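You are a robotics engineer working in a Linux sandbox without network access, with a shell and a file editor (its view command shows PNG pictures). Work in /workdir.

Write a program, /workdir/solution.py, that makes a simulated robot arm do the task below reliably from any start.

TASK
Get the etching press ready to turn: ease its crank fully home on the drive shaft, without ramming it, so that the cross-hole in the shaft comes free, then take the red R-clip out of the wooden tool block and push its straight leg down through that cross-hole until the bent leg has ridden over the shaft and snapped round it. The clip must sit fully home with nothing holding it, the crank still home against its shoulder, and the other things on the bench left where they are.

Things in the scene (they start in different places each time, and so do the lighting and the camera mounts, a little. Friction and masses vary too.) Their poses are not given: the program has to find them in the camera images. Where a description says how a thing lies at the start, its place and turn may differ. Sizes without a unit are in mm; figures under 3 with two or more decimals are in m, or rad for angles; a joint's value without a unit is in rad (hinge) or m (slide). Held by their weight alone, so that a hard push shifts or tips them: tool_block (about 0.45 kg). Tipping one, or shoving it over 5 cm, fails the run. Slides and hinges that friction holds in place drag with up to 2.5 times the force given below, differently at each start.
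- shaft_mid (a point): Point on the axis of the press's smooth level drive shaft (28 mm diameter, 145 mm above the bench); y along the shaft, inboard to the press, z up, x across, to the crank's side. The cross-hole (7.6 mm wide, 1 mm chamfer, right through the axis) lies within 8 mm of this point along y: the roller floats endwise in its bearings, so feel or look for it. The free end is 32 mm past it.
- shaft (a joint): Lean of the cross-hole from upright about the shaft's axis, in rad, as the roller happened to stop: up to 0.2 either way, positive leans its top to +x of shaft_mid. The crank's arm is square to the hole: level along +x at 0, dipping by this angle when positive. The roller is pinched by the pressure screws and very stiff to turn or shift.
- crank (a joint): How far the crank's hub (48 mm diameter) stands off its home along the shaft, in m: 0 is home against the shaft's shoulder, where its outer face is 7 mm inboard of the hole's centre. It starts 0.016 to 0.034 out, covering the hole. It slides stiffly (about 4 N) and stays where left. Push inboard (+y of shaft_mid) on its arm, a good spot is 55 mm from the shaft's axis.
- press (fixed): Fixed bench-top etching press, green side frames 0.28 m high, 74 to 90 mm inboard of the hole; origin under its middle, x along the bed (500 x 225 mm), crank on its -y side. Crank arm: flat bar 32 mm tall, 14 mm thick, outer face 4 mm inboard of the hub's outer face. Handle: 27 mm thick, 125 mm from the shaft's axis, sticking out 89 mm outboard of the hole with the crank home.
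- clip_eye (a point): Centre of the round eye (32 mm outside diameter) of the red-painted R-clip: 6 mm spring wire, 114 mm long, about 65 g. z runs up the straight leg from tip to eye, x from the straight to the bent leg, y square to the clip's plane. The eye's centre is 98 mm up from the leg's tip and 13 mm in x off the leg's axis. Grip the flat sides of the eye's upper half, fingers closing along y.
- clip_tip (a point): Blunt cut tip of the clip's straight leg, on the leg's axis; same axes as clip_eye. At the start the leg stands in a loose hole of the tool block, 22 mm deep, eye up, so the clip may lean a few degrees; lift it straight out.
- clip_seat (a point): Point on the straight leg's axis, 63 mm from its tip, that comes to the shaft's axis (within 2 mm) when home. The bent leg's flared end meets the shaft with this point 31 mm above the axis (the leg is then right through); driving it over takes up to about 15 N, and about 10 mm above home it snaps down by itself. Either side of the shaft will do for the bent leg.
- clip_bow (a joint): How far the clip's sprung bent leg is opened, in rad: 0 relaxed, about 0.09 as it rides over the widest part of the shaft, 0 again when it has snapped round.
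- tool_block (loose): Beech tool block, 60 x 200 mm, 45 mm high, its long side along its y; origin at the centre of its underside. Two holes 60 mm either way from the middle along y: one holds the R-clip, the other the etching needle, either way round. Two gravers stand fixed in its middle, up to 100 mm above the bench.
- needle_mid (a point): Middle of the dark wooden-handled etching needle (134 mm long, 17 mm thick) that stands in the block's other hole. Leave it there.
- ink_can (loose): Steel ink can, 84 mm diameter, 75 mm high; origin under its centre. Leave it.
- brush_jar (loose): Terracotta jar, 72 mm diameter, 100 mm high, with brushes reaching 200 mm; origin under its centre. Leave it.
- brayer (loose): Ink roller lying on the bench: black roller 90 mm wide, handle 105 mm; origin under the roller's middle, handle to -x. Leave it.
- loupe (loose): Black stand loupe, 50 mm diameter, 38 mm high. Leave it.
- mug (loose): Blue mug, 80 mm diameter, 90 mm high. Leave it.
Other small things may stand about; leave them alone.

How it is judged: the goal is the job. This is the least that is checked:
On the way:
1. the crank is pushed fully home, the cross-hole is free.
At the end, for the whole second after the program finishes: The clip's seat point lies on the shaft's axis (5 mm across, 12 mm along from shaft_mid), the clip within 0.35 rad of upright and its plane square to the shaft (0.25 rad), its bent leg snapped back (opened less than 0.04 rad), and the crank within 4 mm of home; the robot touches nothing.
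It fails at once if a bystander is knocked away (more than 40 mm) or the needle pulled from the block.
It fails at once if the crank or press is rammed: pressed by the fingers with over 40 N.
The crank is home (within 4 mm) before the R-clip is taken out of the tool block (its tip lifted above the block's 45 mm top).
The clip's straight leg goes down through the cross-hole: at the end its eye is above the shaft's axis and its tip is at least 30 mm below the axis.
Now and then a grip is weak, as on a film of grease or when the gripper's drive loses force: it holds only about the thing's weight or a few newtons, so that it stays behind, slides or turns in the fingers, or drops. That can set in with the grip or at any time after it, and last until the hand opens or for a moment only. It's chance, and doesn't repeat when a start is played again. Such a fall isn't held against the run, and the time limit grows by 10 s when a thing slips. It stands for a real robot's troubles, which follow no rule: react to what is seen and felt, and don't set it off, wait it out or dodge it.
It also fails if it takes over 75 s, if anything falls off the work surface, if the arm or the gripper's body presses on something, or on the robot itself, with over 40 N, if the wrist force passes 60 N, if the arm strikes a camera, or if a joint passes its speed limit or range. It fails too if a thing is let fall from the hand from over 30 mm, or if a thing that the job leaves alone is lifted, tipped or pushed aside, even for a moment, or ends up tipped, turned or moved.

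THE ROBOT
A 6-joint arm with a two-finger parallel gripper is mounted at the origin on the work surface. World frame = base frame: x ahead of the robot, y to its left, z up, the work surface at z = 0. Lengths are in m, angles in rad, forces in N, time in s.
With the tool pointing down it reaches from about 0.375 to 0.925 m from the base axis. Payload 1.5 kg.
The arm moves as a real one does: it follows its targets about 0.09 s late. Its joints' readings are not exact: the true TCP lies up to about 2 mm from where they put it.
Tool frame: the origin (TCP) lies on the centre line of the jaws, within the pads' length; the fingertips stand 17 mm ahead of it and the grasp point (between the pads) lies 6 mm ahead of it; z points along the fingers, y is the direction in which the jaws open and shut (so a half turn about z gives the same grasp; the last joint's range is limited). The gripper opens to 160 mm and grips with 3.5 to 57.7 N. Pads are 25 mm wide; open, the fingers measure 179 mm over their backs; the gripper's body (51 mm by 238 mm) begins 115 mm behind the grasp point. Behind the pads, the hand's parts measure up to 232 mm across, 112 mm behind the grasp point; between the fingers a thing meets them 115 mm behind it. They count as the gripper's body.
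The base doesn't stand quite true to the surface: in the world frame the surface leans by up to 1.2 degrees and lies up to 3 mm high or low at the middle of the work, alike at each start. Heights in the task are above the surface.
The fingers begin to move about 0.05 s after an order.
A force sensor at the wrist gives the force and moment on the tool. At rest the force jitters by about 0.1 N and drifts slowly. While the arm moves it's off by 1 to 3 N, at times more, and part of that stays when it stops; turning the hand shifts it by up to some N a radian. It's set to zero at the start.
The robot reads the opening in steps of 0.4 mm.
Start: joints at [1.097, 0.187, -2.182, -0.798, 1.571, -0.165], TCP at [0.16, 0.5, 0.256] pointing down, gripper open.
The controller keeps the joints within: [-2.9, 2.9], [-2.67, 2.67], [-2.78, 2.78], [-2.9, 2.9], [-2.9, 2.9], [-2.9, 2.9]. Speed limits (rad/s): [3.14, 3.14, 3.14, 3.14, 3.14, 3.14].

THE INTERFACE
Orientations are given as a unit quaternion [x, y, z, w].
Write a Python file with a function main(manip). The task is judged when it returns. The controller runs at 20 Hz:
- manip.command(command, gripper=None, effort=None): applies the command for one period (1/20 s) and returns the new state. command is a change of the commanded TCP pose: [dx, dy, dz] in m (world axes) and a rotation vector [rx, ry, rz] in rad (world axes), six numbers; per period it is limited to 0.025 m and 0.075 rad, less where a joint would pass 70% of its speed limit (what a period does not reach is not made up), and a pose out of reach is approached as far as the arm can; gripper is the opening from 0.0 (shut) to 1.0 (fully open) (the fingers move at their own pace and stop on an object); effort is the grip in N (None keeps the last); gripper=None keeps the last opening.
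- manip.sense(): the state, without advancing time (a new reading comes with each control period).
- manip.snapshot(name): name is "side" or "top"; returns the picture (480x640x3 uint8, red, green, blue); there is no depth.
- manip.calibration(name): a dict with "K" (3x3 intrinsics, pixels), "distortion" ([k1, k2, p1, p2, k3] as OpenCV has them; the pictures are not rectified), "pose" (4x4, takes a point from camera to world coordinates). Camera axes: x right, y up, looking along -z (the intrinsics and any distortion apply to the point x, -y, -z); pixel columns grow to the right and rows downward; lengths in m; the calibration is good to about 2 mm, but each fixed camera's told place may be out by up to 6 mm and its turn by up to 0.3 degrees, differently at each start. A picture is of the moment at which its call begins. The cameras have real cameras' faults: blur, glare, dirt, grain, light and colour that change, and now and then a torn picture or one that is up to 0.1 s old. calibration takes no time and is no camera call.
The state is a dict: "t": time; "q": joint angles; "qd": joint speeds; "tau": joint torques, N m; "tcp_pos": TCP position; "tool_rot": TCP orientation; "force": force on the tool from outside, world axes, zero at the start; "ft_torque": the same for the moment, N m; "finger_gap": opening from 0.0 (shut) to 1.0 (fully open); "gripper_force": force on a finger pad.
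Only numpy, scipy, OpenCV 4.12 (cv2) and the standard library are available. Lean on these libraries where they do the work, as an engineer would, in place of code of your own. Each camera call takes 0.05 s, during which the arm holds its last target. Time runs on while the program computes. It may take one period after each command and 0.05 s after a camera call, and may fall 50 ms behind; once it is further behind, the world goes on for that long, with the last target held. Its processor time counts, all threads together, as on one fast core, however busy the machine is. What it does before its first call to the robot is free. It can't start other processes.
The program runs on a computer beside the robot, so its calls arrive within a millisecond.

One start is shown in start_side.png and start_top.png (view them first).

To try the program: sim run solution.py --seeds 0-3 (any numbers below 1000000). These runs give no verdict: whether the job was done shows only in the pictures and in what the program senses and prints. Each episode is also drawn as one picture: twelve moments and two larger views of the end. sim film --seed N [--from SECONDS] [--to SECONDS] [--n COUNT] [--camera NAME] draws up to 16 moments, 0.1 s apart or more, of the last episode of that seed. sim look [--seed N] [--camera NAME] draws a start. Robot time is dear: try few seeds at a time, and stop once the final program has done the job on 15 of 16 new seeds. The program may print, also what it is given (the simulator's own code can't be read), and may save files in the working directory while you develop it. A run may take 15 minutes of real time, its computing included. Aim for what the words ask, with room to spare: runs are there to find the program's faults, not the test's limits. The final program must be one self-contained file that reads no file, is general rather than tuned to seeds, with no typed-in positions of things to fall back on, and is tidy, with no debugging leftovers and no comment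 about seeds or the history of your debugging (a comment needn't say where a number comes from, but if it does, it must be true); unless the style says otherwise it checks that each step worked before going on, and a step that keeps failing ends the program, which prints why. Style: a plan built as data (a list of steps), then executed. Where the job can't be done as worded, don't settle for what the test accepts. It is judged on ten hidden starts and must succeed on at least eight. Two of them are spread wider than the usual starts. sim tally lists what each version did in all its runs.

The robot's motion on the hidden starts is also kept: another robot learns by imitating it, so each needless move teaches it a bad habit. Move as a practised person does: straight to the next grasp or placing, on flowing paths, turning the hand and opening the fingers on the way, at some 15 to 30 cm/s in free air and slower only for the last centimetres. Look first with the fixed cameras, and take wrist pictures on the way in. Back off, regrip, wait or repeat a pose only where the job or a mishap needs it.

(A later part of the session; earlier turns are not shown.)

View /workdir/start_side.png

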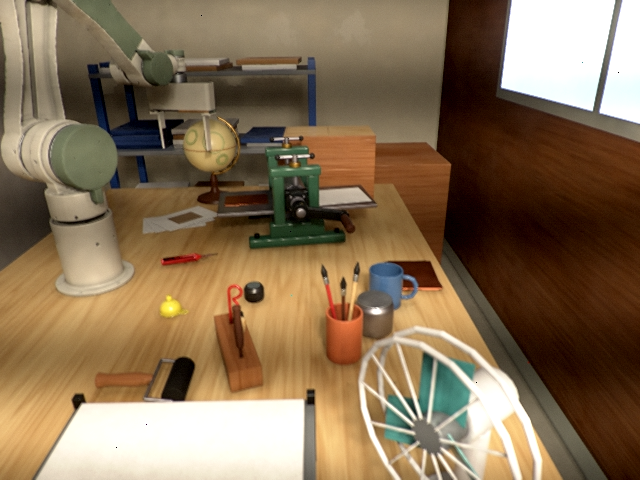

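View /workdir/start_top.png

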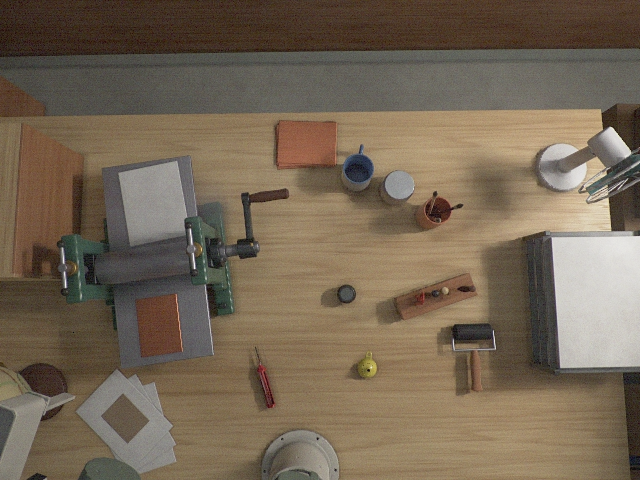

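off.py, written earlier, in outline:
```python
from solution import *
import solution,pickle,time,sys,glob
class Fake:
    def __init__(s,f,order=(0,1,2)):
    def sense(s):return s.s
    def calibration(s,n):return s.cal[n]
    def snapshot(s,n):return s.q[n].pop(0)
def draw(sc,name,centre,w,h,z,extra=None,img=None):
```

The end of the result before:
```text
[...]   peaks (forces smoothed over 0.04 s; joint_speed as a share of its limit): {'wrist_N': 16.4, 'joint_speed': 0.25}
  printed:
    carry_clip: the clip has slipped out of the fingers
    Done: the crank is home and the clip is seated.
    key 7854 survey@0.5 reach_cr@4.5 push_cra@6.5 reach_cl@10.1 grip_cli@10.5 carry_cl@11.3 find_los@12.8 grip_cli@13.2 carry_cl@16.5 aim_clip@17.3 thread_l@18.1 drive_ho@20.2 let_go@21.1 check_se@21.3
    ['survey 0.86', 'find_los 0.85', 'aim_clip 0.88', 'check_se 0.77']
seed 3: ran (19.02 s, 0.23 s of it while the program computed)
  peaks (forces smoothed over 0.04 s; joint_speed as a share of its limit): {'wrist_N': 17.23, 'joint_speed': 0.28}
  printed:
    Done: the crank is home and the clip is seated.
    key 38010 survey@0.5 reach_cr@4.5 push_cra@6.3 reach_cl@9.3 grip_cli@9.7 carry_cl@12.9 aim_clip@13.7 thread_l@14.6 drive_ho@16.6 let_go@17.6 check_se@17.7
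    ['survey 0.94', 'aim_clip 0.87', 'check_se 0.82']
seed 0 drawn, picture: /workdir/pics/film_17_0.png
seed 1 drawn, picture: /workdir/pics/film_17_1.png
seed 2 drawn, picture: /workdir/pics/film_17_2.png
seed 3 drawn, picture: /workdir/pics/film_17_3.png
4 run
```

```bash
cd /workdir; cat > an.py <<'E'
from off import *
def loadrun(k):
    f=f'runs/{k}.pkl';d=pickle.load(open(f,'rb'));fk=Fake(f);cams={c:Camera(fk,c) for c in('top','side')}
    sc=Scene(cams,{});sc.adopt(d['ev'][-1][2]);return d,sc
def tool(s):return pose(s['tcp_pos'],Rotation.from_quat(s['tool_rot']).as_rotvec())
def pic(sc,ims,name='side'):
    sc.cameras[name].manip.q[name]=list(ims);return sc.cameras[name].picture()
if __name__=='__main__':
    d,sc=loadrun(sys.argv[1]);S=sc.links['shaft'];held=None;ev=d['ev']
    for k,(tag,T,s) in enumerate(d['log']):
        if tag[:4] in sys.argv[2:]:
            e=[e for e in ev if e[1]>=s['t']-1e-6][0];P=tool(s)
            tip=(inv(S)@P@(e[3] if e[3] is not None else np.eye(4)))[:3,3]
            print(tag[:6],'%.2f'%s['t'],'tcp',s['tcp_pos']*1e3,'tip',tip*1e3,'err',(s['tcp_pos']-T[:3,3])*1e3,'F',s['force']@S[:3,:3],'M',s['ft_torque']@S[:3,:3]*100,'g %.1f %.0f'%(s['finger_gap']*160,s['gripper_force']))
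E
python3 an.py 72092 push grip aim_ thre driv let_; python3 an.py 7854 grip carr | head -34
```

View /workdir/pics/film_17_2.png

```text
push_c 4.18 tcp [514.7  75.2 148. ] tip [ 52.9 -39.2  14.3] err [ 0.3 -0.4  0.4] F [-0.1 -0.1 -0.1] M [-0.5  1.7 -0.6] g 0.4 0
push_c 4.23 tcp [514.7  75.5 148. ] tip [ 52.9 -38.9  14.3] err [ 0.2 -0.6  0.5] F [ 0.1 -0.3  0.1] M [-4.   0.5 -0.6] g 0.4 0
push_c 4.28 tcp [514.6  76.3 147.9] tip [ 52.6 -38.1  14.2] err [-0.2 -1.   0.4] F [ 0.1 -0.3  0.2] M [-4.1 -0.3 -1. ] g 0.4 0
push_c 4.33 tcp [514.3  77.8 147.6] tip [ 52.2 -36.7  13.8] err [-0.8 -1.3  0.1] F [-0.4 -0.4 -0.3] M [-4.1  4.8 -0.6] g 0.4 0
push_c 4.38 tcp [514.6  79.7 147.5] tip [ 52.1 -34.8  13.7] err [-0.9 -1.3 -0. ] F [-0.6 -0.  -0.3] M [-2.2  3.1 -0.1] g 0.4 0
push_c 4.43 tcp [515.2  81.8 147.5] tip [ 52.2 -32.6  13.7] err [-0.7 -1.2 -0. ] F [-0.3  0.  -0. ] M [-0.9  1.  -0.2] g 0.4 0
push_c 4.48 tcp [515.6  83.9 147.4] tip [ 52.3 -30.5  13.6] err [-0.6 -1.  -0.1] F [-0.1  0.2 -0.2] M [-0.6  0.5  0.2] g 0.4 0
push_c 4.53 tcp [516.   85.6 147.3] tip [ 52.3 -28.7  13.5] err [-0.6 -1.3 -0.2] F [-0.8 -0.8  0.6] M [-32.8  17.5  -2. ] g 0.4 1
push_c 4.58 tcp [516.1  85.7 147.2] tip [ 52.5 -28.6  13.5] err [-0.9 -3.1 -0.3] F [-3.9 -6.2  4.2] M [-140.    79.7  -16.7] g 0.4 3
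push_c 4.63 tcp [516.3  85.9 147.1] tip [ 52.6 -28.4  13.3] err [-1.1 -4.9 -0.5] F [ -6.2 -10.4   6.9] M [-231.4  122.7  -29.6] g 0.4 5
push_c 4.68 tcp [516.5  87.2 147.1] tip [ 52.6 -27.   13.4] err [-1.  -4.9 -0.5] F [ -4.8 -10.1   5.3] M [-219.9   91.3  -29.1] g 0.4 5
push_c 4.73 tcp [516.8  88.6 147.1] tip [ 52.5 -25.6  13.4] err [-0.9 -4.4 -0.7] F [-2.2 -8.8  3. ] M [-206.5   44.   -28. ] g 0.4 5
push_c 4.78 tcp [516.9  89.3 147.1] tip [ 52.5 -25.   13.4] err [-0.9 -4.8 -0.8] F [-1.4 -9.6  1.8] M [-217.7   26.   -31. ] g 0.4 5
push_c 4.83 tcp [517.   90.  147.1] tip [ 52.5 -24.2  13.4] err [-0.9 -5.1 -0.8] F [-0.4 -9.7  0.8] M [-220.8    5.   -31.7] g 0.4 5
push_c 4.88 tcp [517.2  90.9 147.2] tip [ 52.5 -23.3  13.4] err [-0.9 -5.2 -0.9] F [ 0.2 -9.6  0.4] M [-219.3   -6.3  -31.9] g 0.4 5
push_c 4.93 tcp [517.4  91.8 147.1] tip [ 52.5 -22.3  13.4] err [-0.9 -5.2 -0.9] F [ 0.3 -9.3  0.3] M [-220.6   -5.6  -32.2] g 0.4 5
push_c 4.98 tcp [517.5  92.8 147.1] tip [ 52.5 -21.4  13.4] err [-1.  -5.2 -0.9] F [ 0.3 -9.5  0.4] M [-220.4   -4.2  -31.2] g 0.4 5
push_c 5.03 tcp [517.8  93.8 147.1] tip [ 52.5 -20.3  13.4] err [-0.9 -5.3 -0.9] F [-0.  -9.6  0.4] M [-220.8   -0.5  -31.9] g 0.4 5
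push_c 5.08 tcp [517.9  94.8 147.1] tip [ 52.5 -19.3  13.4] err [-1.  -5.3 -0.9] F [-0.  -9.6  0.4] M [-219.6    0.2  -31.3] g 0.4 5
push_c 5.13 tcp [518.1  95.8 147.1] tip [ 52.5 -18.3  13.4] err [-1.  -5.2 -0.9] F [-0.3 -9.7  0.3] M [-220.2    1.   -31.7] g 0.4 5
push_c 5.18 tcp [518.3  96.8 147.1] tip [ 52.5 -17.3  13.4] err [-1.  -5.2 -0.9] F [-0.1 -9.8  0.5] M [-220.6    1.1  -31.4] g 0.4 5
push_c 5.23 tcp [518.5  97.8 147.1] tip [ 52.5 -16.3  13.4] err [-1.  -5.2 -1. ] F [ 0.  -9.7  0.6] M [-220.6   -0.8  -31.3] g 0.4 5
push_c 5.28 tcp [518.7  98.8 147.1] tip [ 52.5 -15.3  13.3] err [-1.  -5.2 -1. ] F [ 0.2 -9.7  0.4] M [-220.4   -2.3  -31.5] g 0.4 5
push_c 5.33 tcp [518.9  99.7 147.1] tip [ 52.5 -14.3  13.4] err [-1.  -5.2 -1. ] F [ 0.  -9.6  0.4] M [-219.4   -1.8  -31.4] g 0.4 5
push_c 5.38 tcp [519.1 100.7 147.1] tip [ 52.5 -13.3  13.3] err [-1.  -5.2 -1. ] F [ 0.  -9.4  0.5] M [-220.5   -1.3  -31.5] g 0.4 5
push_c 5.43 tcp [519.3 101.7 147.1] tip [ 52.5 -12.3  13.3] err [-1.  -5.3 -1. ] F [-0.  -9.5  0.4] M [-220.9   -2.4  -31.9] g 0.4 5
push_c 5.48 tcp [519.5 102.7 147.1] tip [ 52.5 -11.3  13.3] err [-1.  -5.3 -1. ] F [-0.  -9.7  0.5] M [-220.5   -2.2  -31.1] g 0.4 5
push_c 5.53 tcp [519.7 103.7 147.1] tip [ 52.5 -10.2  13.3] err [-1.  -5.3 -1. ] F [ 0.2 -9.6  0.5] M [-220.7   -2.3  -31.8] g 0.4 5
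push_c 5.58 tcp [519.8 104.7 147.1] tip [52.4 -9.2 13.3] err [-1.  -5.3 -1.1] F [-0.  -9.5  0.5] M [-220.1   -2.9  -31.4] g 0.4 5
push_c 5.63 tcp [520.1 105.7 147.1] tip [52.5 -8.2 13.3] err [-1.  -5.3 -1.1] F [-0.2 -9.5  0.4] M [-220.3   -2.3  -31.4] g 0.4 5
push_c 5.68 tcp [520.2 106.7 147.1] tip [52.5 -7.2 13.3] err [-1.  -5.3 -1.1] F [ 0.2 -9.4  0.6] M [-220.6   -2.7  -31.5] g 0.4 5
push_c 5.73 tcp [520.4 107.6 147.1] tip [52.5 -6.2 13.3] err [-1.  -5.3 -1.1] F [ 0.3 -9.6  0.7] M [-220.2   -2.6  -31.5] g 0.4 5
push_c 5.78 tcp [520.6 108.6 147.1] tip [52.4 -5.2 13.3] err [-1.  -5.3 -1.1] F [ 0.2 -9.8  0.5] M [-220.2   -3.4  -31.7] g 0.4 5
push_c 5.83 tcp [520.8 109.7 147. ] tip [52.4 -4.2 13.3] err [-1.1 -5.3 -1.2] F [ 0.2 -9.6  0.2] M [-219.7   -3.4  -31.8] g 0.4 5
push_c 5.88 tcp [521.  110.6 147. ] tip [52.4 -3.2 13.3] err [-1.1 -5.3 -1.2] F [ 0.2 -9.7  0.5] M [-220.5   -3.5  -31.4] g 0.4 5
push_c 5.93 tcp [521.2 111.6 147. ] tip [52.4 -2.2 13.3] err [-1.1 -5.3 -1.2] F [ 0.3 -9.4  0.5] M [-220.9   -2.4  -31.9] g 0.4 5
push_c 5.98 tcp [521.3 112.2 147. ] tip [52.5 -1.6 13.3] err [-1.1 -5.7 -1.2] F [ -2.6 -11.5   3.3] M [-261.9   53.9  -36.3] g 0.4 6
push_c 6.03 tcp [521.4 112.2 147. ] tip [52.5 -1.5 13.3] err [-1.3 -6.7 -1.2] F [ -5.2 -13.7   5.5] M [-313.9  105.7  -43. ] g 0.4 7
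push_c 6.08 tcp [521.4 112.3 147. ] tip [52.5 -1.5 13.3] err [-1.4 -7.5 -1.3] F [ -6.1 -15.4   6.3] M [-356.3  120.4  -49.7] g 0.4 8
push_c 6.13 tcp [521.4 112.3 147.1] tip [52.5 -1.5 13.3] err [-1.4 -8.  -1.4] F [ -6.8 -16.9   7.1] M [-387.1  130.5  -54.3] g 0.4 9
grip_c 8.98 tcp [ 458.4 -242.1  133.3] tip [  69.3 -378.5 -111. ] err [0.3 0.2 0.5] F [ 0.1 -0.1  0.2] M [ 5.6 -3.6  1.1] g 40.0 0
grip_c 9.03 tcp [ 458.3 -242.2  133.3] tip [  69.2 -378.6 -111.1] err [0.2 0.1 0.5] F [ 0.2 -0.1  0.3] M [ 5.3 -3.5  0.9] g 40.0 0
grip_c 9.08 tcp [ 458.2 -242.2  133.2] tip [  69.1 -378.6 -111.2] err [0.1 0.1 0.4] F [-0.1 -0.1  0.2] M [ 4.7 -2.5  0.1] g 35.4 0
grip_c 9.13 tcp [ 458.1 -242.3  133.1] tip [  69.  -378.7 -111.3] err [0.  0.1 0.3] F [ 0.1 -0.   0.2] M [ 6.3 -2.5  1.3] g 27.4 0
grip_c 9.18 tcp [ 458.  -242.2  132.9] tip [  68.9 -378.7 -111.5] err [-0.1  0.1  0.1] F [ 0.  -0.   0.1] M [ 5.9 -3.   0.8] g 17.9 0
grip_c 9.23 tcp [ 457.9 -242.2  132.7] tip [  68.7 -378.7 -111.7] err [-0.2  0.1 -0. ] F [0. 0. 0.] M [ 6.2 -2.1  0.9] g 8.0 0
grip_c 9.28 tcp [ 457.7 -242.2  132.6] tip [  68.5 -378.7 -111.8] err [-0.4  0.1 -0.1] F [-1.5  0.5  2.1] M [19.6 39.6 -0.5] g 5.3 50
grip_c 9.33 tcp [ 457.7 -242.2  132.6] tip [  68.5 -378.7 -111.8] err [-0.4  0.1 -0.2] F [-1.5  0.6  2.4] M [21.5 43.2 -1.4] g 5.3 50
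aim_cl 12.33 tcp [503.5 116.7 282.8] tip [ 6.  -0.7 33.9] err [-0.5 -0.6 -0. ] F [ 0.6 -0.2 -0.5] M [ -2.2 -24.7  -0.5] g 5.0 50
aim_cl 12.38 tcp [503.7 116.8 282.9] tip [ 6.2 -0.5 34. ] err [-0.3 -0.5  0. ] F [ 0.5 -0.2 -0.5] M [ -2.1 -24.6  -0.8] g 5.0 50
aim_cl 12.58 tcp [503.5 117.2 282.6] tip [ 6.  -0.1 33.6] err [-0.5 -0.  -0.3] F [ 0.5 -0.3 -0.6] M [ -1.5 -24.5   0.1] g 5.0 50
aim_cl 12.63 tcp [503.5 117.3 282.5] tip [ 5.9 -0.1 33.5] err [-0.5  0.  -0.4] F [ 0.4 -0.3 -0.5] M [ -2.  -24.9  -0.7] g 5.0 50
aim_cl 12.68 tcp [503.5 117.3 282.4] tip [ 5.9 -0.  33.5] err [-0.5  0.1 -0.3] F [ 0.5 -0.4 -0.6] M [ -2.6 -24.4  -0.9] g 5.0 50
aim_cl 12.73 tcp [503.6 117.4 282.3] tip [ 5.9  0.1 33.4] err [-0.2  0.1  0. ] F [ 0.3 -0.4 -0.5] M [ -1.8 -23.7  -0.5] g 5.0 50
aim_cl 12.78 tcp [503.6 117.5 282. ] tip [ 6.   0.2 33.1] err [0.3 0.1 0.8] F [ 0.4 -0.3 -0.1] M [ -2.1 -25.5  -0.4] g 5.0 50
aim_cl 12.83 tcp [503.4 117.6 280.9] tip [ 5.7  0.3 32. ] err [0.8 0.1 1.6] F [ 0.4 -0.4  0.3] M [ -1.9 -26.9  -0.6] g 5.0 50
aim_cl 12.88 tcp [502.5 117.8 278.8] tip [ 4.8  0.3 29.8] err [0.9 0.1 2. ] F [ 0.4 -0.3  0.1] M [ -1.1 -26.7  -0.2] g 5.0 50
aim_cl 12.93 tcp [501.2 118.  275.8] tip [ 3.3  0.2 26.7] err [0.6 0.1 1.8] F [ 0.7 -0.5 -0.4] M [ -1.8 -26.8  -0.2] g 5.0 50
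aim_cl 12.98 tcp [499.6 118.2 272.6] tip [ 1.5  0.1 23.3] err [0.1 0.1 1. ] F [ 0.6 -0.7 -0.6] M [ -1.8 -27.2  -0.6] g 5.0 50
aim_cl 13.03 tcp [498.3 118.4 269.8] tip [ 0.1 -0.1 20.3] err [-0.6  0.1 -0.1] F [ 0.6 -0.6 -1.1] M [ -1.8 -27.3   0.2] g 5.0 50
aim_cl 13.08 tcp [497.5 118.5 267.9] tip [-0.8 -0.2 18.4] err [-1.   0.1 -0.9] F [ 0.8 -0.3 -1.2] M [ -1.5 -27.3  -0.2] g 5.0 50
aim_cl 13.13 tcp [497.3 118.5 267.2] tip [-1.  -0.1 17.7] err [-1.   0.2 -1.3] F [ 0.5 -0.4 -1. ] M [ -2.  -28.6  -0.4] g 5.0 50
thread 13.18 tcp [497.6 118.6 267.3] tip [-0.7  0.  17.9] err [-0.7  0.2 -1. ] F [ 0.5 -0.3 -0.8] M [ -1.7 -27.9  -0.4] g 5.0 50
thread 13.23 tcp [498.2 118.7 267.7] tip [ 0.1  0.3 18.3] err [-0.2  0.3  0.2] F [ 0.5 -0.3 -0.3] M [ -1.9 -28.1  -0.4] g 5.0 50
thread 13.28 tcp [498.7 118.7 267.5] tip [ 0.7  0.5 18.2] err [0.3 0.3 0.8] F [ 0.7 -0.4 -0.2] M [ -0.6 -30.2  -0.1] g 5.0 50
thread 13.33 tcp [498.5 118.7 266.6] tip [ 0.6  0.3 17.2] err [0.2 0.3 0.6] F [ 0.7 -0.5 -0.5] M [ -3.2 -29.2  -0.7] g 5.0 50
thread 13.38 tcp [497.9 118.7 265.5] tip [ 0.   0.2 16.1] err [-0.2  0.4  0.1] F [ 0.6 -0.3 -0.9] M [ -1.9 -27.7  -0.4] g 5.0 50
thread 13.43 tcp [497.4 118.6 264.7] tip [-0.4  0.1 15.2] err [-0.4  0.4 -0.1] F [ 0.2 -0.3 -0.6] M [ -2.6 -27.2  -0.6] g 5.0 50
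thread 13.48 tcp [497.2 118.6 264. ] tip [-0.4  0.  14.5] err [-0.4  0.4  0. ] F [ 0.2 -0.3 -0.7] M [ -1.4 -27.6  -0.5] g 5.0 50
thread 13.53 tcp [497.1 118.6 263.3] tip [-0.4  0.  13.8] err [-0.5  0.5  0.1] F [ 0.4 -0.1 -0.7] M [ -1.5 -27.2   0. ] g 5.0 50
thread 13.58 tcp [497.1 118.6 262.5] tip [-0.3  0.  13. ] err [-0.5  0.4  0.1] F [ 0.5 -0.4 -0.6] M [ -1.9 -27.8   0. ] g 5.0 50
thread 13.63 tcp [497.1 118.6 261.7] tip [-0.1 -0.  12.3] err [-0.4  0.4  0.1] F [ 0.4 -0.5 -0.5] M [ -6.5 -27.6  -0.5] g 5.0 50
thread 13.68 tcp [497.1 118.5 261. ] tip [ 0.  -0.1 11.5] err [-0.4  0.3  0.1] F [ 0.8 -0.5 -0.5] M [ -9.1 -29.2  -0.3] g 5.0 50
thread 13.73 tcp [497.  118.5 260.2] tip [-0.  -0.1 10.7] err [-0.4  0.3 -0. ] F [ 0.5 -0.5 -0.5] M [ -8.2 -29.2  -0.4] g 5.0 50
thread 13.78 tcp [496.9 118.5 259.4] tip [-0.  -0.2  9.9] err [-0.4  0.3 -0.1] F [ 0.6 -0.5 -0.5] M [ -8.3 -28.1   0.2] g 5.0 50
thread 13.83 tcp [496.8 118.5 258.7] tip [ 0.1 -0.2  9.2] err [-0.4  0.2 -0.1] F [ 0.4 -0.7 -0.6] M [ -7.6 -28.1  -0.4] g 5.0 50
thread 13.88 tcp [496.7 118.5 258. ] tip [ 0.1 -0.2  8.6] err [-0.4  0.2 -0. ] F [ 0.5 -0.7 -0.6] M [-10.3 -27.4  -0.1] g 5.0 50
thread 13.93 tcp [496.7 118.5 257.4] tip [ 0.2 -0.3  7.9] err [-0.3  0.1  0. ] F [ 0.4 -0.7 -0.3] M [-12.3 -28.9   0.6] g 5.0 50
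drive_ 13.98 tcp [496.5 118.5 256.7] tip [ 0.2 -0.3  7.2] err [-0.3  0.2  0. ] F [ 0.3 -0.8 -0.2] M [-14.3 -27.5   0.4] g 5.0 50
drive_ 14.03 tcp [496.5 118.5 255.8] tip [ 0.3 -0.3  6.3] err [-0.1  0.1  0.5] F [ 0.2 -0.7 -0.2] M [-15.3 -27.    0.3] g 5.0 50
drive_ 14.08 tcp [496.6 118.5 254.6] tip [ 0.7 -0.3  5.1] err [0.2 0.1 1.2] F [ 0.4 -0.7  0.3] M [-16.1 -28.3   0.8] g 5.0 50
drive_ 14.13 tcp [496.4 118.5 252.7] tip [ 0.8 -0.3  3.2] err [0.5 0.1 1.8] F [ 0.6 -0.7  0. ] M [-16.3 -28.    0.1] g 5.0 50
drive_ 14.18 tcp [495.8 118.5 249.9] tip [ 0.7 -0.3  0.3] err [0.4 0.1 1.9] F [ 0.4 -0.5  0. ] M [-13.4 -28.8  -0.6] g 5.0 50
drive_ 14.23 tcp [495.  118.6 246.6] tip [ 0.3 -0.4 -3. ] err [0.  0.  1.6] F [ 0.4 -0.6 -0.6] M [-10.3 -28.1   0.7] g 5.0 50
drive_ 14.28 tcp [494.2 118.6 243.3] tip [-0.1 -0.6 -6.4] err [-0.3 -0.   1.1] F [ 0.6 -0.6 -0.8] M [ -8.1 -27.3  -0.5] g 5.0 50
drive_ 14.33 tcp [493.7 118.6 240.1] tip [-0.2 -0.7 -9.6] err [-0.4 -0.1  1. ] F [ 0.5 -0.5 -0.5] M [ -6.6 -27.6   0.1] g 5.0 50
drive_ 14.38 tcp [493.3 118.6 237.2] tip [ -0.1  -0.7 -12.5] err [-0.3 -0.2  1. ] F [ 0.7 -0.9 -0.6] M [ -6.1 -28.2   0.1] g 5.0 50
drive_ 14.43 tcp [493.  118.6 234.4] tip [  0.1  -0.8 -15.4] err [-0.1 -0.3  1.2] F [ 0.6 -0.5 -1. ] M [ -5.4 -28.4  -0. ] g 5.0 50
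drive_ 14.48 tcp [492.7 118.6 231.5] tip [  0.3  -0.8 -18.3] err [-0.  -0.3  1.3] F [ 0.5 -0.4 -0.4] M [ -5.8 -29.2   0.1] g 5.0 50
drive_ 14.53 tcp [492.3 118.7 228.6] tip [  0.3  -0.8 -21.2] err [ 0.  -0.3  1.3] F [ 0.8 -0.3 -0.3] M [ -5.  -29.2  -0. ] g 5.0 50
drive_ 14.58 tcp [491.8 118.8 225.7] tip [  0.3  -0.8 -24.2] err [ 0.  -0.2  1.4] F [ 0.7 -0.4 -0.9] M [ -5.3 -28.1  -0.3] g 5.0 50
drive_ 14.63 tcp [491.3 118.9 222.8] tip [  0.3  -0.8 -27.1] err [-0.  -0.2  1.4] F [ 0.8 -0.7 -0.7] M [ -6.2 -30.   -0.3] g 5.0 50
drive_ 14.68 tcp [490.6 119.  220. ] tip [ -0.   -0.9 -30. ] err [-0.4 -0.1  0.3] F [ 1.3 -0.2 -0.9] M [  0.8 -68.7  -1. ] g 5.0 50
drive_ 14.73 tcp [491.  119.  218.5] tip [  0.8  -0.8 -31.4] err [ 0.2 -0.2  0.6] F [ 1.8 -0.6  0.4] M [ -6.5 -60.8  -0.1] g 5.0 50
drive_ 14.78 tcp [491.3 119.2 217.5] tip [  1.4  -0.5 -32.4] err [ 0.8 -0.   1.3] F [ 0.  -0.7  3.7] M [-16.1  -7.5   0.2] g 5.0 50
drive_ 14.83 tcp [491.6 119.4 216.5] tip [  1.9  -0.2 -33.4] err [1.2 0.1 2. ] F [-1.6 -1.   6.3] M [-22.7  43.7   0.6] g 5.0 50
drive_ 14.88 tcp [491.5 119.5 215.1] tip [  2.1  -0.1 -34.8] err [1.4 0.2 2.1] F [-1.7 -1.3  6.9] M [-24.3  47.6   1. ] g 5.0 50
drive_ 14.93 tcp [491.3 119.5 213.7] tip [  2.1  -0.1 -36.2] err [1.4 0.2 2.1] F [-1.9 -1.3  8.2] M [-26.2  58.3   1. ] g 5.0 50
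drive_ 14.98 tcp [491.4 119.6 212.7] tip [  2.5   0.1 -37.2] err [1.8 0.3 2.5] F [-3.4 -1.4 10.8] M [-33.   99.3   1. ] g 5.0 50
drive_ 15.03 tcp [491.5 119.8 211.7] tip [  2.9   0.3 -38.1] err [2.1 0.4 2.8] F [-4.1 -1.5 12.2] M [-36.2 126.8   1.1] g 5.0 50
drive_ 15.08 tcp [491.4 119.9 210.6] tip [  2.9   0.4 -39.2] err [2.3 0.5 2.9] F [-4.5 -1.3 13. ] M [-37.3 132.    1.8] g 5.0 50
drive_ 15.13 tcp [491.2 119.9 209.5] tip [  2.9   0.4 -40.4] err [2.3 0.5 2.9] F [-4.3 -1.3 12.3] M [-34.3 121.3   1.9] g 5.0 50
drive_ 15.18 tcp [491.1 119.9 208.4] tip [  2.9   0.4 -41.5] err [2.3 0.5 2.9] F [-4.4 -1.3 12.8] M [-38.2 136.1   1.9] g 5.0 50
drive_ 15.23 tcp [490.6 119.9 207.1] tip [  2.6   0.3 -42.8] err [2.1 0.4 2.7] F [-2.6 -1.2  9.6] M [-28.1  79.8   1.1] g 5.0 50
drive_ 15.28 tcp [490.1 119.9 205.6] tip [  2.3   0.1 -44.3] err [1.8 0.3 2.3] F [-1.5 -1.   7.8] M [-21.8  45.4   0.3] g 5.0 50
drive_ 15.33 tcp [489.9 119.9 204.4] tip [  2.3   0.  -45.5] err [1.8 0.3 2.3] F [-1.7 -1.1  7.8] M [-24.9  48.    0.7] g 5.0 50
drive_ 15.38 tcp [489.6 119.9 203.1] tip [  2.2   0.  -46.9] err [1.8 0.3 2.4] F [-1.2 -1.2  6.7] M [-21.1  34.5   0.1] g 5.0 50
drive_ 15.43 tcp [489.1 119.9 201.4] tip [  1.9  -0.2 -48.6] err [1.5 0.2 2. ] F [ 0.7 -0.6  3.1] M [-12.1 -21.5  -0.1] g 5.0 50
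drive_ 15.48 tcp [488.5 119.8 199.6] tip [  1.5  -0.4 -50.5] err [1.1 0.1 1.5] F [ 1.7 -0.6  1.3] M [ -5.9 -65.3  -0.2] g 5.0 50
drive_ 15.53 tcp [487.9 119.7 197.7] tip [  1.1  -0.7 -52.5] err [ 0.8 -0.   1.2] F [ 3.4 -0.5 -1. ] M [   1.6 -118.     0.1] g 5.0 50
drive_ 15.58 tcp [487.3 119.7 195.7] tip [  0.8  -0.9 -54.5] err [ 0.5 -0.1  0.9] F [ 5.6 -0.3 -4. ] M [  11.7 -173.8   -1. ] g 5.0 50
drive_ 15.63 tcp [486.9 119.6 193.7] tip [  0.6  -1.  -56.5] err [ 0.2 -0.2  0.6] F [ 6.2  0.  -4.5] M [  12.8 -190.7   -0.9] g 5.0 50
drive_ 15.68 tcp [486.5 119.6 191.9] tip [  0.5  -1.1 -58.4] err [ 0.1 -0.2  0.5] F [ 6.4  0.  -4.4] M [   8.5 -190.1   -0.7] g 5.0 50
drive_ 15.73 tcp [486.2 119.6 190.3] tip [  0.4  -1.2 -60. ] err [-0.1 -0.3 -0.1] F [ 5.7 -0.2 -2.8] M [   1.7 -164.3   -0.3] g 5.0 50
drive_ 15.78 tcp [485.6 119.8 189.1] tip [ -0.2  -1.1 -61.3] err [-0.6 -0.1 -0.3] F [ 3.3 -0.4 -2. ] M [  -5.5 -103.8    0.1] g 5.0 50
drive_ 15.83 tcp [485.4 120.1 188.2] tip [ -0.4  -0.8 -62.2] err [-0.8  0.2 -0.2] F [ 2.3 -0.2 -0.8] M [ -4.7 -75.5  -0. ] g 5.0 50
drive_ 15.88 tcp [485.4 120.2 187.7] tip [ -0.3  -0.7 -62.7] err [-0.8  0.3 -0.7] F [ 2.2 -0.4 -0.1] M [ -2.6 -70.4   0. ] g 5.0 50
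drive_ 15.93 tcp [485.4 120.2 187.7] tip [ -0.2  -0.7 -62.7] err [-0.7  0.3 -0.7] F [ 1.9 -0.5 -0.3] M [ -6.  -64.1   0.1] g 5.0 50
let_go 15.98 tcp [485.4 120.2 187.7] tip [ -0.2  -0.6 -62.7] err [-0.7  0.3 -0.7] F [ 1.6 -0.4 -0.3] M [ -7.1 -58.2  -0.2] g 5.0 50
let_go 16.03 tcp [485.2 120.5 187.6] tip [ -0.5  -0.4 -62.8] err [-0.9  0.5 -0.8] F [ 0.5 -0.2  0.2] M [  1.  -24.7  -0.6] g 9.5 0
let_go 16.08 tcp [485.1 120.5 187.5] tip [ -0.7  -0.3 -62.9] err [-1.   0.6 -0.9] F [ 0.4 -0.2 -0.1] M [  1.5 -23.4  -0.2] g 16.8 0
let_go 16.13 tcp [485.3 120.4 187.6] tip [ -0.4  -0.4 -62.8] err [-0.8  0.5 -0.8] F [ 0.5 -0.4  0.2] M [ -1.5 -25.3  -0.5] g 20.2 0
let_go 16.18 tcp [485.3 120.5 187.6] tip [ -0.5  -0.3 -62.8] err [-0.9  0.6 -0.7] F [ 0.4 -0.3  0.1] M [ -0.2 -24.5  -1. ] g 21.3 0
let_go 16.23 tcp [485.2 120.5 187.6] tip [ -0.5  -0.4 -62.9] err [-1.   0.5 -1.1] F [ 0.4 -0.3 -0.1] M [ -1.3 -23.4  -0.6] g 21.7 0
let_go 16.28 tcp [485.1 120.3 187.7] tip [ -0.6  -0.6 -62.7] err [-1.2  0.4 -1.8] F [ 0.7 -0.4 -0.2] M [ -1.4 -27.    0.3] g 22.1 0
let_go 16.33 tcp [484.6 120.3 188.3] tip [ -1.4  -0.8 -62.3] err [-2.1  0.5 -3.1] F [ 0.4 -0.4 -0.7] M [ -2.  -24.6  -0.3] g 22.1 0
let_go 16.38 tcp [484.3 120.2 190.1] tip [ -2.2  -1.  -60.4] err [-3.   0.5 -4.8] F [ 0.1 -0.7 -1.4] M [ -1.9 -23.9  -0.3] g 22.1 0
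let_go 16.43 tcp [484.8 120.1 194.1] tip [ -2.4  -1.  -56.5] err [-3.4  0.7 -6.2] F [-0.  -1.4 -1.5] M [ -3.8 -24.6  -0.5] g 22.1 0
let_go 16.48 tcp [486.2 120.3 200.1] tip [ -2.   -0.6 -50.3] err [-3.4  1.  -7. ] F [ 0.7 -0.3 -1.3] M [ -1.4 -25.   -0.2] g 22.1 0
let_go 16.53 tcp [487.9 120.2 207.7] tip [ -1.3  -0.3 -42.5] err [-3.1  1.2 -7.4] F [ 0.   0.  -0.5] M [ -1.  -24.8  -0.4] g 22.1 0
let_go 16.58 tcp [489.8 120.  216.2] tip [ -0.6  -0.1 -33.9] err [-2.6  1.3 -7.1] F [ 0.2 -0.5 -0.6] M [ -2.2 -24.8  -1. ] g 22.1 0
let_go 16.63 tcp [492.  119.8 225. ] tip [  0.4   0.2 -24.9] err [-1.9  1.4 -6. ] F [ 0.6 -0.2  0.1] M [ -1.4 -24.4  -0.4] g 22.1 0
let_go 16.68 tcp [494.  119.6 233.1] tip [  1.5   0.5 -16.6] err [-1.   1.5 -4.2] F [-0.2 -0.3  0.8] M [ -2.3 -24.1  -0.3] g 22.1 0
let_go 16.73 tcp [495.7 119.5 239.7] tip [ 2.3  0.7 -9.8] err [-0.2  1.5 -2.3] F [0.4 0.2 1.3] M [ -2.  -24.3  -0.1] g 22.1 0
let_go 16.78 tcp [496.7 119.4 244.4] tip [ 2.8  0.8 -5. ] err [ 0.3  1.5 -0.6] F [ 0.4 -0.3  1.3] M [ -1.5 -24.5  -0.5] g 22.1 0
let_go 16.83 tcp [497.1 119.2 246.9] tip [ 2.7  0.7 -2.4] err [0.4 1.3 0.3] F [ 0.6 -0.2  1.2] M [ -1.4 -24.1  -0.3] g 22.1 0
let_go 16.88 tcp [496.7 118.9 247.5] tip [ 2.1  0.3 -1.9] err [-0.   1.1  0.2] F [ 0.8 -0.4  0.8] M [ -1.7 -24.9  -0.8] g 22.1 0
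grip_c 10.12 tcp [ 509.2 -292.1  135.4] tip [-151.6 -384.8 -152.7] err [0.5 0.  1. ] F [-0.1 -0.2  0. ] M [-1.6 -0.9 -0.2] g 40.0 0
grip_c 10.18 tcp [ 509.  -292.2  135.2] tip [-151.8 -384.9 -152.9] err [ 0.4 -0.   0.8] F [-0.1 -0.   0. ] M [-1.2 -0.4 -0.4] g 40.0 0
grip_c 10.22 tcp [ 508.9 -292.2  135.1] tip [-151.9 -384.9 -153.1] err [ 0.3 -0.1  0.7] F [-0.1 -0.2 -0. ] M [-2.  -0.7 -0.1] g 40.0 0
grip_c 10.28 tcp [ 508.8 -292.2  134.9] tip [-152.  -384.8 -153.2] err [ 0.2 -0.   0.6] F [-0.1 -0.2 -0.1] M [-2.3 -1.5 -0.6] g 35.4 0
grip_c 10.32 tcp [ 508.7 -292.1  134.7] tip [-152.1 -384.8 -153.4] err [ 0.  -0.   0.4] F [-0.1 -0.2 -0.1] M [-1.9 -1.1 -0.4] g 27.4 0
grip_c 10.38 tcp [ 508.5 -292.1  134.6] tip [-152.2 -384.7 -153.6] err [-0.1  0.   0.2] F [-0.3 -0.1  0. ] M [-2.6 -1.1 -0.3] g 17.9 0
grip_c 10.43 tcp [ 508.5 -292.1  134.4] tip [-152.3 -384.6 -153.8] err [-0.2  0.1  0. ] F [-0.2 -0.1 -0. ] M [-1.9 -1.1 -0.6] g 8.0 0
grip_c 10.47 tcp [ 508.4 -292.1  134.3] tip [-152.3 -384.6 -153.9] err [-0.2  0.  -0.1] F [-0.3 -0.1  0.4] M [-0.5  1.2  0.3] g 5.0 50
grip_c 10.53 tcp [ 508.4 -292.1  134.3] tip [-152.3 -384.7 -153.9] err [-0.2  0.  -0.1] F [-0.3  0.   0.6] M [1.8 2.4 0.5] g 5.0 50
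carry_ 10.57 tcp [ 508.5 -292.1  134.3] tip [-152.3 -384.7 -153.9] err [-0.2 -0.  -0.1] F [-0.3 -0.   0.9] M [ 3.5  3.2 -0.1] g 5.0 50
carry_ 10.62 tcp [ 508.5 -292.1  134.3] tip [-152.3 -384.7 -153.9] err [-0.2 -0.  -0.1] F [-0.4  0.1  1.2] M [3.9 4.4 0.3] g 5.0 50
carry_ 10.68 tcp [ 508.4 -292.2  134.2] tip [-152.3 -384.7 -154. ] err [-0.2 -0.1 -0.2] F [-0.  -0.2  0.6] M [-3.3 -2.3 -0.8] g 5.7 12
carry_ 10.72 tcp [ 508.4 -292.1  134.2] tip [-152.4 -384.7 -154. ] err [-0.2 -0.  -0.5] F [-0.1 -0.   0.2] M [-3.7 -0.8 -0.5] g 5.7 3
carry_ 10.78 tcp [ 508.3 -292.1  134.1] tip [-152.5 -384.6 -154.1] err [-0.3  0.  -1.1] F [ 0.1 -0.1  0.2] M [-4.4 -2.4 -0.4] g 5.7 2
carry_ 10.82 tcp [ 507.9 -291.8  134.2] tip [-153.  -384.2 -154.1] err [-0.7  0.3 -2. ] F [-0.  -0.4 -0.4] M [-4.1 -2.4 -0.4] g 5.7 2
carry_ 10.88 tcp [ 507.4 -291.4  134.8] tip [-153.7 -383.5 -153.6] err [-1.2  0.7 -3. ] F [-0.3 -0.2 -0.6] M [-3.3 -0.8 -0.3] g 5.7 2
carry_ 10.93 tcp [ 507.  -291.   136.2] tip [-154.4 -383.1 -152.2] err [-1.6  1.1 -3.7] F [-0.1 -0.2 -0.5] M [-2.5 -0.5 -0.3] g 5.7 2
carry_ 10.97 tcp [ 506.8 -290.9  138.6] tip [-155.  -382.9 -149.9] err [-1.8  1.2 -4.3] F [-0.   0.1 -0.7] M [-2.6 -0.3 -0.1] g 5.7 2
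carry_ 11.03 tcp [ 506.9 -291.   142.1] tip [-155.4 -383.1 -146.4] err [-1.7  1.1 -4.8] F [-0.2 -0.1 -0.7] M [-2.3 -1.6 -0.4] g 5.7 2
carry_ 11.07 tcp [ 507.2 -291.2  146.8] tip [-156.  -383.3 -141.8] err [-1.5  0.9 -5.1] F [ 0.  -0.1 -0.5] M [-2.4 -2.4 -0.9] g 5.7 2
carry_ 11.12 tcp [ 507.4 -291.4  152.6] tip [-156.7 -383.6 -136.1] err [-1.2  0.7 -5.5] F [-0.3  0.1 -0.5] M [-2.4 -1.5 -0.6] g 2.7 0
carry_ 11.18 tcp [ 507.5 -291.4  159.3] tip [-157.8 -383.7 -129.4] err [-1.2  0.7 -6.2] F [-0.1  0.1 -0.7] M [-3.  -1.8 -0.7] g 1.1 0
carry_ 11.22 tcp [ 507.3 -291.3  167.1] tip [-159.3 -383.6 -121.8] err [-1.3  0.8 -7.3] F [-0.1 -0.2 -0.8] M [-0.  -0.  -0.1] g 0.4 0
carry_ 11.28 tcp [ 508.  -291.7  175.9] tip [-160.  -384.4 -113. ] err [-0.7  0.4 -5. ] F [-0.6  0.7  0.5] M [0.8 1.9 0.4] g 0.4 0
carry_ 11.32 tcp [ 509.2 -292.6  184. ] tip [-159.9 -385.8 -104.9] err [ 0.6 -0.5 -1.3] F [-0.7 -0.2  1.4] M [-2.  -3.7  0.2] g 0.4 0
grip_c 12.88 tcp [ 509.1 -290.9  133.7] tip [-152.  -382.5 -153.3] err [-0.1 -0.3 -0.1] F [-0.2 -0.   0.5] M [-3.6 -3.3 -1. ] g 40.0 0
grip_c 12.93 tcp [ 509.1 -290.7  133.6] tip [-152.  -382.4 -153.4] err [-0.1 -0.2 -0.2] F [-0.3 -0.1  0.1] M [-3.6 -2.2 -1. ] g 40.0 0
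grip_c 12.97 tcp [ 508.9 -290.6  133.5] tip [-152.2 -382.2 -153.5] err [-0.3 -0.  -0.4] F [-0.4 -0.  -0. ] M [-2.3 -1.7 -0.7] g 35.4 0
grip_c 13.03 tcp [ 509.  -290.6  133.5] tip [-152.1 -382.1 -153.5] err [-0.2 -0.  -0.3] F [-0.3 -0.1  0.2] M [-3.  -2.5 -0.4] g 27.4 0
grip_c 13.07 tcp [ 508.9 -290.5  133.5] tip [-152.2 -382.1 -153.5] err [-0.3  0.  -0.4] F [-0.2 -0.2  0.2] M [-2.4 -2.6 -1. ] g 17.9 0
grip_c 13.12 tcp [ 508.8 -290.5  133.5] tip [-152.3 -382.1 -153.6] err [-0.4 -0.  -0.4] F [-0.5 -0.3  0.1] M [-6.3  1.7 -1.9] g 8.0 0
grip_c 13.18 tcp [ 508.6 -290.8  133.5] tip [-152.6 -382.4 -153.6] err [-0.6 -0.2 -0.4] F [-0.9 -0.6  0. ] M [-16.5  15.3  -1.2] g 5.3 50
grip_c 13.22 tcp [ 508.6 -290.8  133.5] tip [-152.6 -382.4 -153.6] err [-0.6 -0.3 -0.4] F [-0.7 -0.5  0. ] M [-12.3  11.9  -1.5] g 5.3 50
carry_ 13.28 tcp [ 508.6 -290.8  133.5] tip [-152.6 -382.4 -153.6] err [-0.6 -0.2 -0.4] F [-0.7 -0.3  0.1] M [-15.3  12.2  -1.1] g 5.3 50
```

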